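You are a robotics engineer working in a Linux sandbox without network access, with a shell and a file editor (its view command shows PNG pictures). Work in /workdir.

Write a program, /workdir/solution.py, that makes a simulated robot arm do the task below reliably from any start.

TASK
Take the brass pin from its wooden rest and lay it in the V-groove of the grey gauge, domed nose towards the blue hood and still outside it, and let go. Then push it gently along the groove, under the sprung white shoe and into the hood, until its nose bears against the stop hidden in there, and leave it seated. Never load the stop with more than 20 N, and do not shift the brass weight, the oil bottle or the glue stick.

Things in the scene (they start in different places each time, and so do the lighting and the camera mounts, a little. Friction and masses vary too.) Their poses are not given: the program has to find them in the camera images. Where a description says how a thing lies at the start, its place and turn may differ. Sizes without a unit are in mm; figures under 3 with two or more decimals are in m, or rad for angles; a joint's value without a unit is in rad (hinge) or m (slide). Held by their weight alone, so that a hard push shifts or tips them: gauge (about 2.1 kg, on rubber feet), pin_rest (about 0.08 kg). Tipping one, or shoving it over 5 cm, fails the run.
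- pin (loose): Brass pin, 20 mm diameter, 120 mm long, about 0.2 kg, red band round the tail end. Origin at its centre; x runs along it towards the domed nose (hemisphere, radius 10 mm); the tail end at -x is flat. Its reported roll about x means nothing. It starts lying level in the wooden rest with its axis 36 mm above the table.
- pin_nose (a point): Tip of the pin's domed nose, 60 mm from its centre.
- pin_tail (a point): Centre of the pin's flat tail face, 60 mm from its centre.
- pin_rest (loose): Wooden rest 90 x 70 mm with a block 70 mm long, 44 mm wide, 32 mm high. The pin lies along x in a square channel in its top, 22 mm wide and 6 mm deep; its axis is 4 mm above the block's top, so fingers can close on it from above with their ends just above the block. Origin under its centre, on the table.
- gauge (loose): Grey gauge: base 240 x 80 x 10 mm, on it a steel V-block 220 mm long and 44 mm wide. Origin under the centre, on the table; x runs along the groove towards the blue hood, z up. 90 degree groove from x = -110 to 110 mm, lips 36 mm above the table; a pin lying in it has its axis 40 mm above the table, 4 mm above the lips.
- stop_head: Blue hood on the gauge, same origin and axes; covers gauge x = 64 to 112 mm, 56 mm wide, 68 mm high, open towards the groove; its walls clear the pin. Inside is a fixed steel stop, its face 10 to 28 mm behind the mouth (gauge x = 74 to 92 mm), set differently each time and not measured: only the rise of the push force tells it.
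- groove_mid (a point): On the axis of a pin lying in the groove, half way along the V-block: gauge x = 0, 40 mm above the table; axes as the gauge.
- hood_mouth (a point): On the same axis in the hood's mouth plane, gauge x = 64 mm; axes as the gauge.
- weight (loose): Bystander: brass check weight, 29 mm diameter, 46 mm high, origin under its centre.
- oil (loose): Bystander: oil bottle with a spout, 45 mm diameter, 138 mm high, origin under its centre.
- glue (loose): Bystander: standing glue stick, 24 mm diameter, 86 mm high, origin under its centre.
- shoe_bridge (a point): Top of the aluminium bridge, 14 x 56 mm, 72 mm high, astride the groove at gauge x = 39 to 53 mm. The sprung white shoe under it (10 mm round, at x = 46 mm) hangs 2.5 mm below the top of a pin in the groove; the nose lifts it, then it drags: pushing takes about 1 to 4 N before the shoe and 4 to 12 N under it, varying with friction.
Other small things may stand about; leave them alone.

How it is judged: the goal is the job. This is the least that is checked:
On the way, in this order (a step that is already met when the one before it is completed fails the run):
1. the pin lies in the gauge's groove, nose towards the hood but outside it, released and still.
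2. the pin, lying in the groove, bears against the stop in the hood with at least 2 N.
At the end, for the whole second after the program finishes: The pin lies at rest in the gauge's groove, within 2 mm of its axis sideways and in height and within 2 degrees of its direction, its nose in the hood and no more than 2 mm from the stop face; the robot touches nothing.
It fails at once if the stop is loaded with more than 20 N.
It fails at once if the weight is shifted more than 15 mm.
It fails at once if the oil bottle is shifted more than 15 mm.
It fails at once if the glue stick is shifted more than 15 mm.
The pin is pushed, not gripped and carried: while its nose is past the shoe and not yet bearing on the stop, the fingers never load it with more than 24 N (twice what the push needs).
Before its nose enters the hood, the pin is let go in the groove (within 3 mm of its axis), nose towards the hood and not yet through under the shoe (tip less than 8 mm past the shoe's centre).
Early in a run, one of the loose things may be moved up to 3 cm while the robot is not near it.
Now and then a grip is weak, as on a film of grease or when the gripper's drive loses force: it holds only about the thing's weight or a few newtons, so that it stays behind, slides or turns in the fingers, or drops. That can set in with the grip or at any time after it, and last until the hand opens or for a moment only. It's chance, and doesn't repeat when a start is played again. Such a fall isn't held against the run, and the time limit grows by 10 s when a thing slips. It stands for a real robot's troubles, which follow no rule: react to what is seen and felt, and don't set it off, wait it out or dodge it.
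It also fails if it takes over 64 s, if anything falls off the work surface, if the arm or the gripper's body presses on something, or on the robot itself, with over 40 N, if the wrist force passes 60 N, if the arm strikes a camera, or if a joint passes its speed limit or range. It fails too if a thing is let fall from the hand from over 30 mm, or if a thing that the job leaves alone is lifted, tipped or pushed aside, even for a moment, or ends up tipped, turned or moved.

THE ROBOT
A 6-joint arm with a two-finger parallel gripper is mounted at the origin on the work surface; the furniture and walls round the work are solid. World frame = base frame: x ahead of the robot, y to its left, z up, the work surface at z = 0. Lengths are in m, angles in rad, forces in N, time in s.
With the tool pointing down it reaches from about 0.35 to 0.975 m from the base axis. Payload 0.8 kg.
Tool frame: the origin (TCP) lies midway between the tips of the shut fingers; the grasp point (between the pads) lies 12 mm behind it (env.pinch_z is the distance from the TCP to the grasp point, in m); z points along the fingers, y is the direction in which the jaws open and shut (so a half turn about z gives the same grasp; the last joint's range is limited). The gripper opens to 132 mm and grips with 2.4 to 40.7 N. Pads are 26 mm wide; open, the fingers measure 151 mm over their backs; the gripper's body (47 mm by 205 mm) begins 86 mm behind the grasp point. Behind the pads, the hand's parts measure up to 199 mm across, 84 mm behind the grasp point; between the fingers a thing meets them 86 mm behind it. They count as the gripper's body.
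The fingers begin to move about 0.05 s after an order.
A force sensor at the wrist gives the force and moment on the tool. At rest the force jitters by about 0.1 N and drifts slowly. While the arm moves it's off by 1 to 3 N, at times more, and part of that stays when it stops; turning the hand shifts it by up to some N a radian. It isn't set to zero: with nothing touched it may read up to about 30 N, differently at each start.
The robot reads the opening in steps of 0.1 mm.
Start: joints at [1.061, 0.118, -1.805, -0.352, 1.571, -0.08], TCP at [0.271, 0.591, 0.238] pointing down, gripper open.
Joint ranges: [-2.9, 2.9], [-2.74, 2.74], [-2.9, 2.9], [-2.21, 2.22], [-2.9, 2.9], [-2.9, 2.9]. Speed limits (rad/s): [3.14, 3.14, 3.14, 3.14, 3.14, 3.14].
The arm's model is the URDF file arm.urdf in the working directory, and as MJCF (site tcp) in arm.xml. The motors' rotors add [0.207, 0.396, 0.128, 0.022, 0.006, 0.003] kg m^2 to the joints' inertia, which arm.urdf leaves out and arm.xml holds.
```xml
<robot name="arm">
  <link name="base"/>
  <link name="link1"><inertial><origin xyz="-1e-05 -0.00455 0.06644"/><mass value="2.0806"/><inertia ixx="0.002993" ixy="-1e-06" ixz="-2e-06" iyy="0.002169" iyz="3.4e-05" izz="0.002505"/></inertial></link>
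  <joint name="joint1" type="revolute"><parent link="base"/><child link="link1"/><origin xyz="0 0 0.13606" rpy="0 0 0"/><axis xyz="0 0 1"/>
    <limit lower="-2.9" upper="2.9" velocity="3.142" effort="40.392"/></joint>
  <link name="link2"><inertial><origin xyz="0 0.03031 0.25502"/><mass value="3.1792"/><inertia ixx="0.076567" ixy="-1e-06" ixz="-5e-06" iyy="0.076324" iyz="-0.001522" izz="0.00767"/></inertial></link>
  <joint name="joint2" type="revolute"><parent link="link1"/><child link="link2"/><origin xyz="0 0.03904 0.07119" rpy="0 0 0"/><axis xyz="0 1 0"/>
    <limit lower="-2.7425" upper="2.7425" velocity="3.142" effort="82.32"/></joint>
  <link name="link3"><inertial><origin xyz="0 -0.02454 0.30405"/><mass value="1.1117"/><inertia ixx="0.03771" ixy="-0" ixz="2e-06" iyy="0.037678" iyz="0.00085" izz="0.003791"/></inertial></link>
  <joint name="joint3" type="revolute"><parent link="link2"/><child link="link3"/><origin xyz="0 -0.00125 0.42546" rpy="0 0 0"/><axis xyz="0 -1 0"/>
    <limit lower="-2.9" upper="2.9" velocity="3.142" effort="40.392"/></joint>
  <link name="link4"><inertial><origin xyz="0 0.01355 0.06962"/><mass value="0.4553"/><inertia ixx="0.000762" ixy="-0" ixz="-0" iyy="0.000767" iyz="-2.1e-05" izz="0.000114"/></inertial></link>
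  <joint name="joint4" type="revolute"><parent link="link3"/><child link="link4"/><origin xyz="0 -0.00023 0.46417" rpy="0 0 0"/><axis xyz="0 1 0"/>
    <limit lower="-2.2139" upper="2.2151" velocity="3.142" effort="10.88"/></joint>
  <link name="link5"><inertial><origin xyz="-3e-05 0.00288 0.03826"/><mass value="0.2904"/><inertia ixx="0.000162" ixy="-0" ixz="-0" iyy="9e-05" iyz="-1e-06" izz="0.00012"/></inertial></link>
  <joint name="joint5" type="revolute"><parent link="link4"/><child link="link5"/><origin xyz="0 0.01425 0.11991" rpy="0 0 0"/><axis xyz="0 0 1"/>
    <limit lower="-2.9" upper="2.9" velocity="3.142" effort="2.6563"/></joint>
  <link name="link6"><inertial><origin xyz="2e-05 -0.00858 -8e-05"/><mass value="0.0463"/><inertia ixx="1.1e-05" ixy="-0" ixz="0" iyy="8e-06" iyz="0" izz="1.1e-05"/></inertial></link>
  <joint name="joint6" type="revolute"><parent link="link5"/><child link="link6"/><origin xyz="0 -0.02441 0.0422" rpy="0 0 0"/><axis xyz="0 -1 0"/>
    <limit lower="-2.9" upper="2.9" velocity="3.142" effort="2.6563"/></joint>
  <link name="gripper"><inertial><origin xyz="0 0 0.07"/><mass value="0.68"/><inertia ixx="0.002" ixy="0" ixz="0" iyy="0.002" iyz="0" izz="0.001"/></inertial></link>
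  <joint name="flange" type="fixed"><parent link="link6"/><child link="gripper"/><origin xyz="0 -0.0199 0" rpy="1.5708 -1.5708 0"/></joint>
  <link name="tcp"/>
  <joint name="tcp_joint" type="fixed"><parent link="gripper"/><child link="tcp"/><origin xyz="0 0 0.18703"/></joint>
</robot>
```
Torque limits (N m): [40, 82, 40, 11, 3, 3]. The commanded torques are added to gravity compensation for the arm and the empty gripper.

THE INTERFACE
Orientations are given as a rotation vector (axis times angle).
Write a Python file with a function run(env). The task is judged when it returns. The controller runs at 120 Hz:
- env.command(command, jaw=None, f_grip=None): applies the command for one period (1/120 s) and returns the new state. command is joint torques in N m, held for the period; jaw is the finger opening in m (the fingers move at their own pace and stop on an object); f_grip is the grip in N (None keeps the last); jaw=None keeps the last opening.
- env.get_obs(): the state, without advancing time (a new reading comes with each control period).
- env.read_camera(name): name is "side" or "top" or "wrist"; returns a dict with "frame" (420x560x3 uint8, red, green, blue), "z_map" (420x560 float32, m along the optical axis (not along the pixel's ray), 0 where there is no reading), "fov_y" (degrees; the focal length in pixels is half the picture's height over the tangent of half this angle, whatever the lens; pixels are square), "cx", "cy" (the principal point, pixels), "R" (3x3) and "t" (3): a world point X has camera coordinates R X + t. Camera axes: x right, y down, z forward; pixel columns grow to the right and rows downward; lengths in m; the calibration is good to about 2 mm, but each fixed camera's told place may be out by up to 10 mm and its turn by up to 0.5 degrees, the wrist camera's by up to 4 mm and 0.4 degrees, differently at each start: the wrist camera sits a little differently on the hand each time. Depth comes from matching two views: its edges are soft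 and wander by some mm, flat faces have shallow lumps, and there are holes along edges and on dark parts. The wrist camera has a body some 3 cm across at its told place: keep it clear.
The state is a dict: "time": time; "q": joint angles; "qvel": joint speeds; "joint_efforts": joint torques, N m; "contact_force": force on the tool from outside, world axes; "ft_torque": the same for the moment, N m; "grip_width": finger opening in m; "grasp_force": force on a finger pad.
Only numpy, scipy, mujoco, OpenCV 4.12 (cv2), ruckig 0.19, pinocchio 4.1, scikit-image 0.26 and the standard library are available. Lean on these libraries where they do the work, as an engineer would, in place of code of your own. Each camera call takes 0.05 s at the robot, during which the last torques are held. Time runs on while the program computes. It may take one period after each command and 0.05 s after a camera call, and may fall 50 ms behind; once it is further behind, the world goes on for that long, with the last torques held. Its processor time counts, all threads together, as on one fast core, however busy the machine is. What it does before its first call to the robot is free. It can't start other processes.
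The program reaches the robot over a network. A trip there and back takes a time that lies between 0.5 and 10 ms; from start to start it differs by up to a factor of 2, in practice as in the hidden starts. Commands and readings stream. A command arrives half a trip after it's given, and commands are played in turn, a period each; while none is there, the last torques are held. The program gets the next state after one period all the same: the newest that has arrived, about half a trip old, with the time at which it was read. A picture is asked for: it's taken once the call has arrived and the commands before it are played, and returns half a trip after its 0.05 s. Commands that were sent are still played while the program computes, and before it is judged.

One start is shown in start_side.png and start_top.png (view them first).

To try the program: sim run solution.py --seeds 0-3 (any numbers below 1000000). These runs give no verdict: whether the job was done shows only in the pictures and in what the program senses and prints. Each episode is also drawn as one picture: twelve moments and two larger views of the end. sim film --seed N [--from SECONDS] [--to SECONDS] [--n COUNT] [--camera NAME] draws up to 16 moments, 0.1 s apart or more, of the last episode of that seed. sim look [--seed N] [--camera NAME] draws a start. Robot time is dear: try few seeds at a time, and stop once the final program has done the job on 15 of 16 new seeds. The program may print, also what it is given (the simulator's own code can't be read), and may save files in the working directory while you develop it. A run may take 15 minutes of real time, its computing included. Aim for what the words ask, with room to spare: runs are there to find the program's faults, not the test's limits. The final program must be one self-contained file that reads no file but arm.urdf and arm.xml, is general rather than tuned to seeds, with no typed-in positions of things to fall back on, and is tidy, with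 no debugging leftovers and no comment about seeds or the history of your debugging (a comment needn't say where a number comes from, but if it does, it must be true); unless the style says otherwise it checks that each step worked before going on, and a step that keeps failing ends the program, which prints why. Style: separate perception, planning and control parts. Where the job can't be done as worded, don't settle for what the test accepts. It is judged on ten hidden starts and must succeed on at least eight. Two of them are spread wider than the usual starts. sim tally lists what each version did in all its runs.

View /workdir/start_side.png

View /workdir/start_top.png

```bash
cd /workdir; ls -la; cat arm.xml; sim --help; nproc; python -V
```

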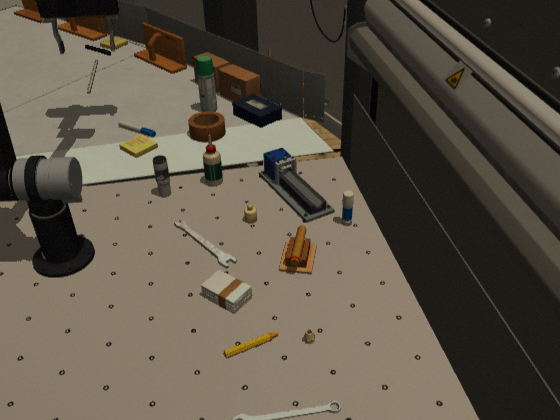

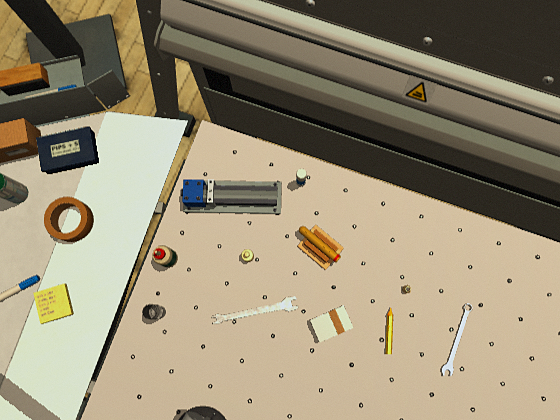

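```text
total 756
drwxr-xr-x  3 agent agent   4096 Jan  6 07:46 .
drwxr-xr-x 23 root  root    4096 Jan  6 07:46 ..
-rw-r--r--  1 agent agent   3028 Jan  1  1970 arm.urdf
-rw-r--r--  1 agent agent   2073 Jan  1  1970 arm.xml
drwxr-xr-x  2 agent agent   4096 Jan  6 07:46 pics
-rw-r--r--  1 agent agent 354838 Jan  1  1970 start_side.png
-rw-r--r--  1 agent agent 395296 Jan  1  1970 start_top.png
<mujoco model="arm">
  <compiler angle="radian" eulerseq="XYZ"/>
  <worldbody>
    <body name="link1" pos="0 0 0.13606" euler="0 0 0">
      <joint name="joint1" axis="0 0 1" range="-2.9 2.9" armature="0.207"/>
      <inertial pos="-1e-05 -0.00455 0.06644" mass="2.0806" fullinertia="0.002993 0.002169 0.002505 -1e-06 -2e-06 3.4e-05"/>
      <body name="link2" pos="0 0.03904 0.07119" euler="0 0 0">
        <joint name="joint2" axis="0 1 0" range="-2.7425 2.7425" armature="0.396"/>
        <inertial pos="0 0.03031 0.25502" mass="3.1792" fullinertia="0.076567 0.076324 0.00767 -1e-06 -5e-06 -0.001522"/>
        <body name="link3" pos="0 -0.00125 0.42546" euler="0 0 0">
          <joint name="joint3" axis="0 -1 0" range="-2.9 2.9" armature="0.128"/>
          <inertial pos="0 -0.02454 0.30405" mass="1.1117" fullinertia="0.03771 0.037678 0.003791 -0 2e-06 0.00085"/>
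          <body name="link4" pos="0 -0.00023 0.46417" euler="0 0 0">
            <joint name="joint4" axis="0 1 0" range="-2.2139 2.2151" armature="0.0216"/>
            <inertial pos="0 0.01355 0.06962" mass="0.4553" fullinertia="0.000762 0.000767 0.000114 -0 -0 -2.1e-05"/>
            <body name="link5" pos="0 0.01425 0.11991" euler="0 0 0">
              <joint name="joint5" axis="0 0 1" range="-2.9 2.9" armature="0.00568"/>
              <inertial pos="-3e-05 0.00288 0.03826" mass="0.2904" fullinertia="0.000162 9e-05 0.00012 -0 -0 -1e-06"/>
              <body name="link6" pos="0 -0.02441 0.0422" euler="0 0 0">
                <joint name="joint6" axis="0 -1 0" range="-2.9 2.9" armature="0.00251"/>
                <inertial pos="2e-05 -0.00858 -8e-05" mass="0.0463" fullinertia="1.1e-05 8e-06 1.1e-05 -0 0 0"/>
                <body name="gripper" pos="0 -0.0199 0" euler="1.5708 -1.5708 0">
                  <inertial pos="0 0 0.070" mass="0.68" diaginertia="0.002 0.002 0.001"/>
                  <site name="tcp" pos="0 0 0.18703"/>
                </body>
              </body>
            </body>
          </body>
        </body>
      </body>
    </body>
  </worldbody>
</mujoco>usage: sim [-h] {run,look,film,tally} ...

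positional arguments:
  {run,look,film,tally}

options:
  -h, --help            show this help message and exit
4
Python 3.13.15
```

```bash
cd /workdir; for c in run look film tally; do sim $c --help; done; ls pics; sim tally
```

```text
usage: sim run [-h] [--seeds SEEDS] [--film] program

positional arguments:
  program

options:
  -h, --help     show this help message and exit
  --seeds SEEDS
  --film
usage: sim look [-h] [--seed SEED] [--camera CAMERA]

options:
  -h, --help       show this help message and exit
  --seed SEED
  --camera CAMERA
usage: sim film [-h] [--seed SEED] [--from START] [--to STOP] [--n N]
                [--camera CAMERA]

options:
  -h, --help       show this help message and exit
  --seed SEED
  --from START
  --to STOP
  --n N
  --camera CAMERA
usage: sim tally [-h] [program]

positional arguments:
  program

options:
  -h, --help  show this help message and exit
no runs yet
```

```bash
cd /workdir; mkdir -p data; cat > grab.py <<'E'
import numpy as np, pickle, time, os
def run(env):
    o=env.get_obs(); d={'obs':o,'pinch':env.pinch_z}
    for c in ('top','side','wrist'):
        d[c]=env.read_camera(c)
    print(o, env.pinch_z, [a for a in dir(env) if not a.startswith('_')])
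    for c in ('top','side','wrist'):
        print(c,{k:v for k,v in d[c].items() if k not in('frame','z_map')}, -np.array(d[c]['R']).T@np.array(d[c]['t']))
    n=len(os.listdir('data'))
    pickle.dump(d,open('data/s%d.pkl'%n,'wb'))
E
sim run grab.py --seeds 0-0; ls data pics
```

```bash
cd /workdir; for s in 1 2 3 4 5 6 7 8; do sim look --seed $s --camera top; done; ls pics
```

```text
seed 0: ran (1.47 s)
  peaks (forces smoothed over 0.04 s; joint_speed as a share of its limit): {'wrist_N': 3.83, 'joint_speed': 0.17}
  printed:
    {'time': 0.0, 'q': array([ 1.06108094,  0.12657763, -1.82079125, -0.33420589,  1.57008461,
           -0.08013232]), 'qvel': array([ 7.25054557e-04, -4.18482536e-04, -1.49800104e-03,  1.19515673e-02,
           -1.17750016e-03, -4.87574128e-05]), 'joint_efforts': array([ 3.35101942e-03, -1.20302909e+01,  1.04331845e+01, -1.60402829e+00,
           -1.02746494e-03,  1.54144019e-03]), 'contact_force': array([  3.22638165,   6.25310353, -10.47726507]), 'ft_torque': array([ 0.16123413, -0.19470029, -0.06597229]), 'grasp_force': 0.0, 'grip_width': 0.1323} 0.0115 ['MotionError', 'command', 'get_obs', 'pinch_z', 'read_camera']
    top {'fov_y': 40.18983096213717, 'cx': 284.465260529694, 'cy': 209.8391640385825, 'R': array([[-2.52590862e-04, -9.99997974e-01,  1.99726039e-03],
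           [-9.83690277e-01, -1.10777437e-04, -1.79870582e-01],
           [ 1.79870438e-01, -2.01011929e-03, -9.83688256e-01]]), 't': array([-0.1779023 ,  0.50849836,  1.29651452])} [ 0.26695532 -0.17523946  1.36718532]
    side {'fov_y': 39.69500447155707, 'cx': 288.57164643087407, 'cy': 208.20603357451208, 'R': array([[ 0.82846316, -0.55957028, -0.02301946],
           [-0.33828799, -0.46724368, -0.8168504 ],
           [ 0.44632951,  0.68451767, -0.57639009]]), 't': array([-0.51139539,  0.12510577,  1.27613841])} [-0.10358421 -1.10124608  0.82597418]
    wrist {'fov_y': 52.03388337634102, 'cx': 279.5828575240614, 'cy': 205.37518065031762, 'R': array([[ 0.90901321, -0.41675553, -0.00313163],
           [-0.39638274, -0.86684919,  0.30241231],
           [-0.12874665, -0.27365546, -0.95317207]]), 't': array([0.01452978, 0.57541148, 0.5941493 ])} [0.29137016 0.66744255 0.3923605 ]
1 run
data:
s0.pkl

pics:
```

```text
picture: /workdir/pics/look_1.png
picture: /workdir/pics/look_2.png
picture: /workdir/pics/look_3.png
picture: /workdir/pics/look_4.png
picture: /workdir/pics/look_5.png
picture: /workdir/pics/look_6.png
picture: /workdir/pics/look_7.png
picture: /workdir/pics/look_8.png
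look_1.png
look_2.png
look_3.png
look_4.png
look_5.png
look_6.png
look_7.png
look_8.png
```

```bash
cd /workdir; python -c "
import cv2,numpy as np
I=[cv2.imread(f'pics/look_{i}.png') for i in range(1,9)]
print(I[0].shape)
I=[cv2.resize(i,(560,420)) for i in I]+[cv2.imread('start_top.png')]
cv2.imwrite('m.png',np.vstack([np.hstack(I[i:i+3]) for i in (0,3,6)]))"
```

View /workdir/m.png

```text
(420, 560, 3)
```

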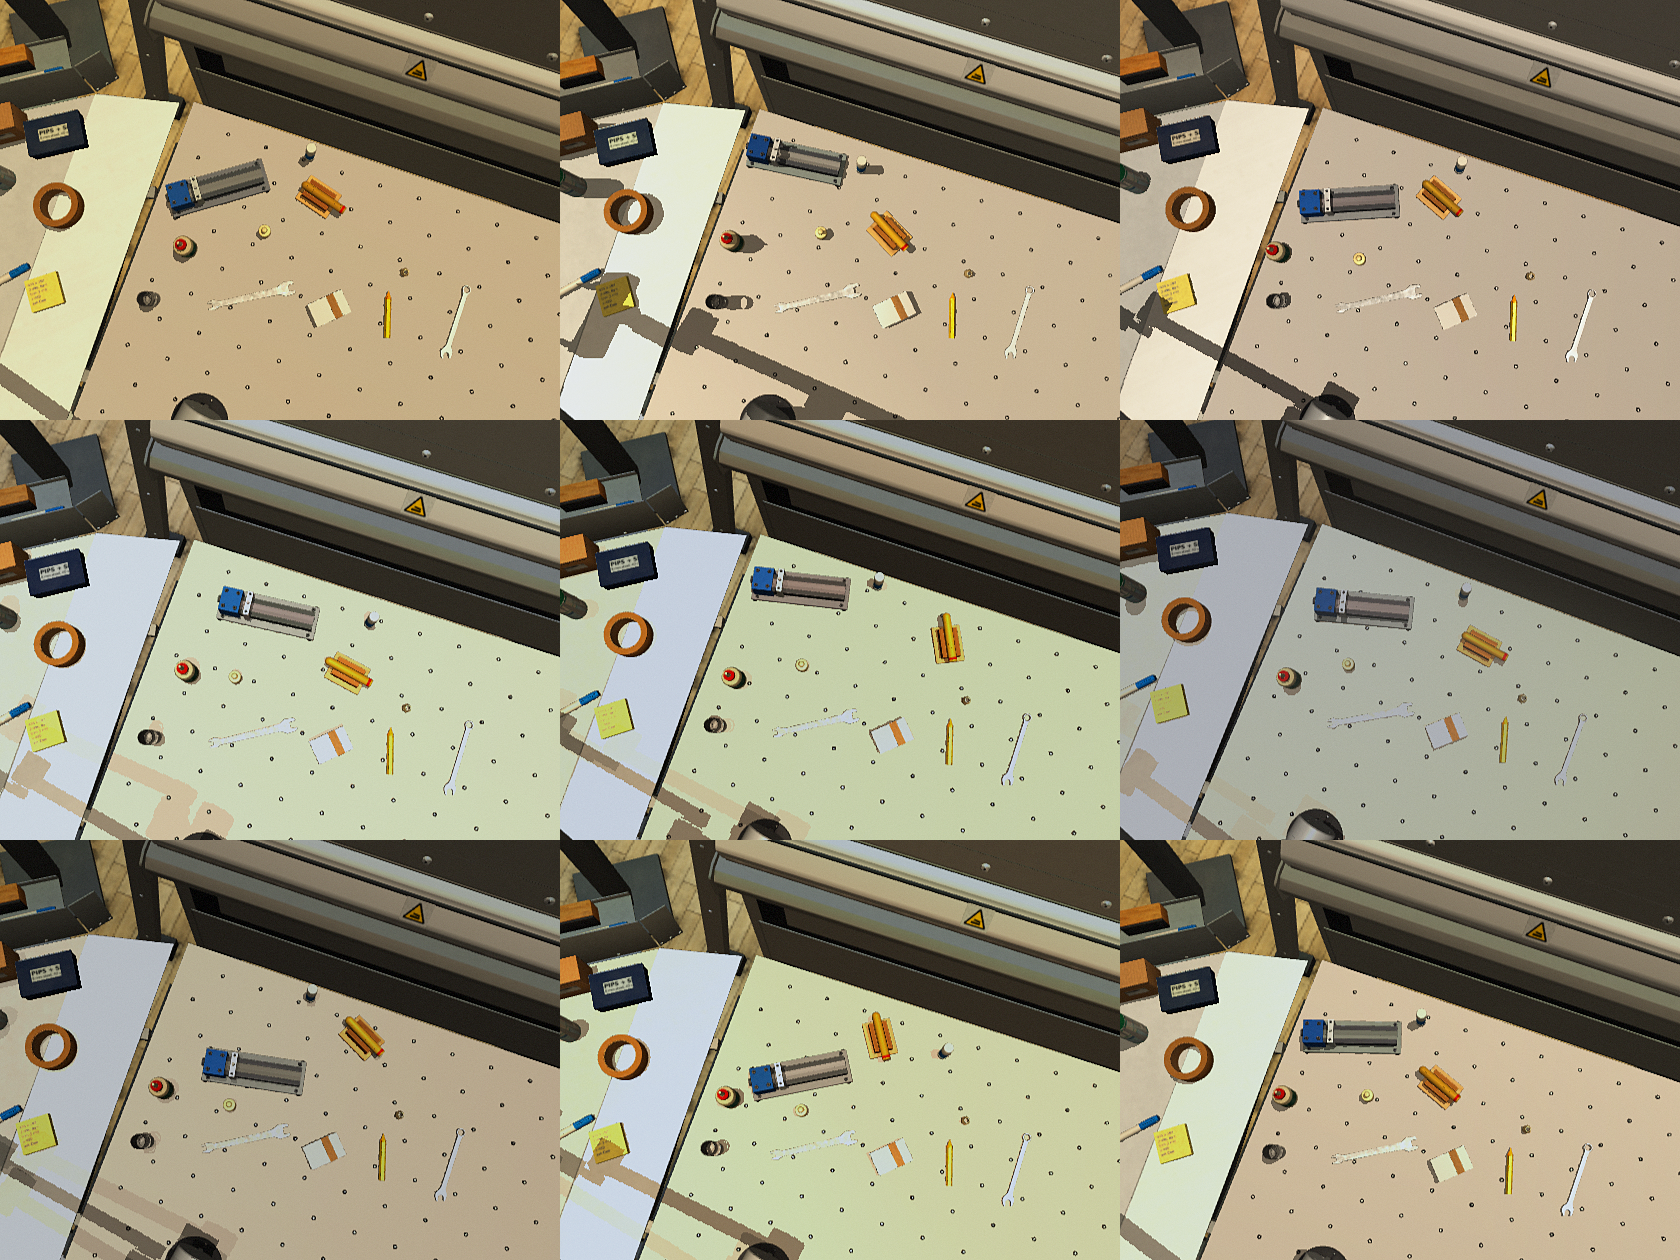

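```bash
cd /workdir; cat > viz.py <<'E'
import numpy as np, cv2, pickle
def cloud(c):
    z=c['z_map'];f=210/np.tan(np.radians(c['fov_y'])/2)
    v,u=np.mgrid[:420,:560]
    P=np.stack([(u-c['cx'])/f*z,(v-c['cy'])/f*z,z],-1)
    return (P-np.array(c['t']))@np.array(c['R']), z>0
def hm(c,lo=-0.01,hi=0.09):
    P,m=cloud(c); h=cv2.applyColorMap((np.clip((P[...,2]-lo)/(hi-lo),0,1)*255).astype(np.uint8),cv2.COLORMAP_TURBO); h[~m]=0
    return h
E
python -c "
from viz import *
d=pickle.load(open('data/s0.pkl','rb'))
cv2.imwrite('m.png',np.vstack([np.hstack([d[c]['frame'][...,::-1] for c in ('top','side','wrist')]),np.hstack([hm(d[c]) for c in ('top','side','wrist')])]))
G=np.zeros((800,800))-1
for c in ('top','side'):
    P,m=cloud(d[c]);P=P[m]
    i=((1.2-P[:,0])/0.002).astype(int);j=((0.8-P[:,1])/0.002).astype(int);k=(i>=0)&(i<800)&(j>=0)&(j<800)
    np.maximum.at(G,(i[k],j[k]),P[k,2])
h=cv2.applyColorMap((np.clip(G/0.6,0,1)*255).astype(np.uint8),cv2.COLORMAP_TURBO);h[G<-.1]=0
for x in range(0,800,50): cv2.line(h,(x,0),(x,800),(128,128,128));cv2.line(h,(0,x),(800,x),(128,128,128))
cv2.imwrite('m2.png',h)
P,m=cloud(d['top'])
for v in range(0,200,8): print(v,P[v,300].round(3))
print(P[195,195],P[245,320],P[176,301])
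P,m=cloud(d['side'])
for u in range(360,560,8): print(u,P[180,u].round(3))
"
```

View /workdir/m.png

View /workdir/m2.png

```text
0 [ 0.801 -0.204  0.458]
8 [ 0.788 -0.204  0.456]
16 [ 0.776 -0.204  0.449]
24 [ 0.77  -0.205  0.433]
32 [ 0.757 -0.205  0.428]
40 [ 0.749 -0.205  0.415]
48 [ 0.74  -0.205  0.402]
56 [ 0.745 -0.207  0.358]
64 [ 0.733 -0.207  0.349]
72 [ 0.719 -0.207  0.345]
80 [ 0.709 -0.207  0.331]
88 [ 0.717 -0.209  0.273]
96 [ 0.743 -0.212  0.163]
104 [ 0.267 -0.175  1.367]
112 [ 0.699 -0.211  0.183]
120 [ 0.698 -0.213  0.135]
128 [ 0.695 -0.214  0.086]
136 [ 0.693 -0.216  0.032]
144 [ 0.71  -0.219 -0.091]
152 [ 0.659 -0.216  0.01 ]
160 [ 0.639 -0.216  0.01 ]
168 [ 0.62  -0.216  0.004]
176 [ 0.6   -0.216  0.007]
184 [ 0.572 -0.215  0.041]
192 [ 0.553 -0.215  0.038]
[0.55208437 0.03839577 0.00728899] [ 0.43046473 -0.26263144  0.00744576] [ 0.60002669 -0.21838217  0.0046371 ]
360 [ 0.691 -0.202  0.066]
368 [ 0.683 -0.24   0.089]
376 [ 0.668 -0.282  0.116]
384 [ 0.642 -0.335  0.153]
392 [ 0.629 -0.372  0.177]
400 [ 0.68  -0.345  0.144]
408 [ 0.689 -0.359  0.148]
416 [ 0.677 -0.393  0.17 ]
424 [ 0.669 -0.422  0.187]
432 [ 0.654 -0.454  0.209]
440 [ 0.636 -0.489  0.234]
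448 [ 0.572 -0.559  0.294]
456 [ 0.564 -0.581  0.309]
464 [ 0.566 -0.595  0.315]
472 [ 0.565 -0.611  0.324]
480 [ 0.572 -0.621  0.326]
488 [ 0.581 -0.628  0.326]
496 [ 0.584 -0.641  0.332]
504 [ 0.575 -0.66   0.345]
512 [ 0.568 -0.678  0.356]
520 [ 0.556 -0.698  0.371]
528 [ 0.543 -0.718  0.387]
536 [ 0.542 -0.729  0.393]
544 [ 0.545 -0.739  0.397]
552 [ 0.549 -0.748  0.4  ]
```

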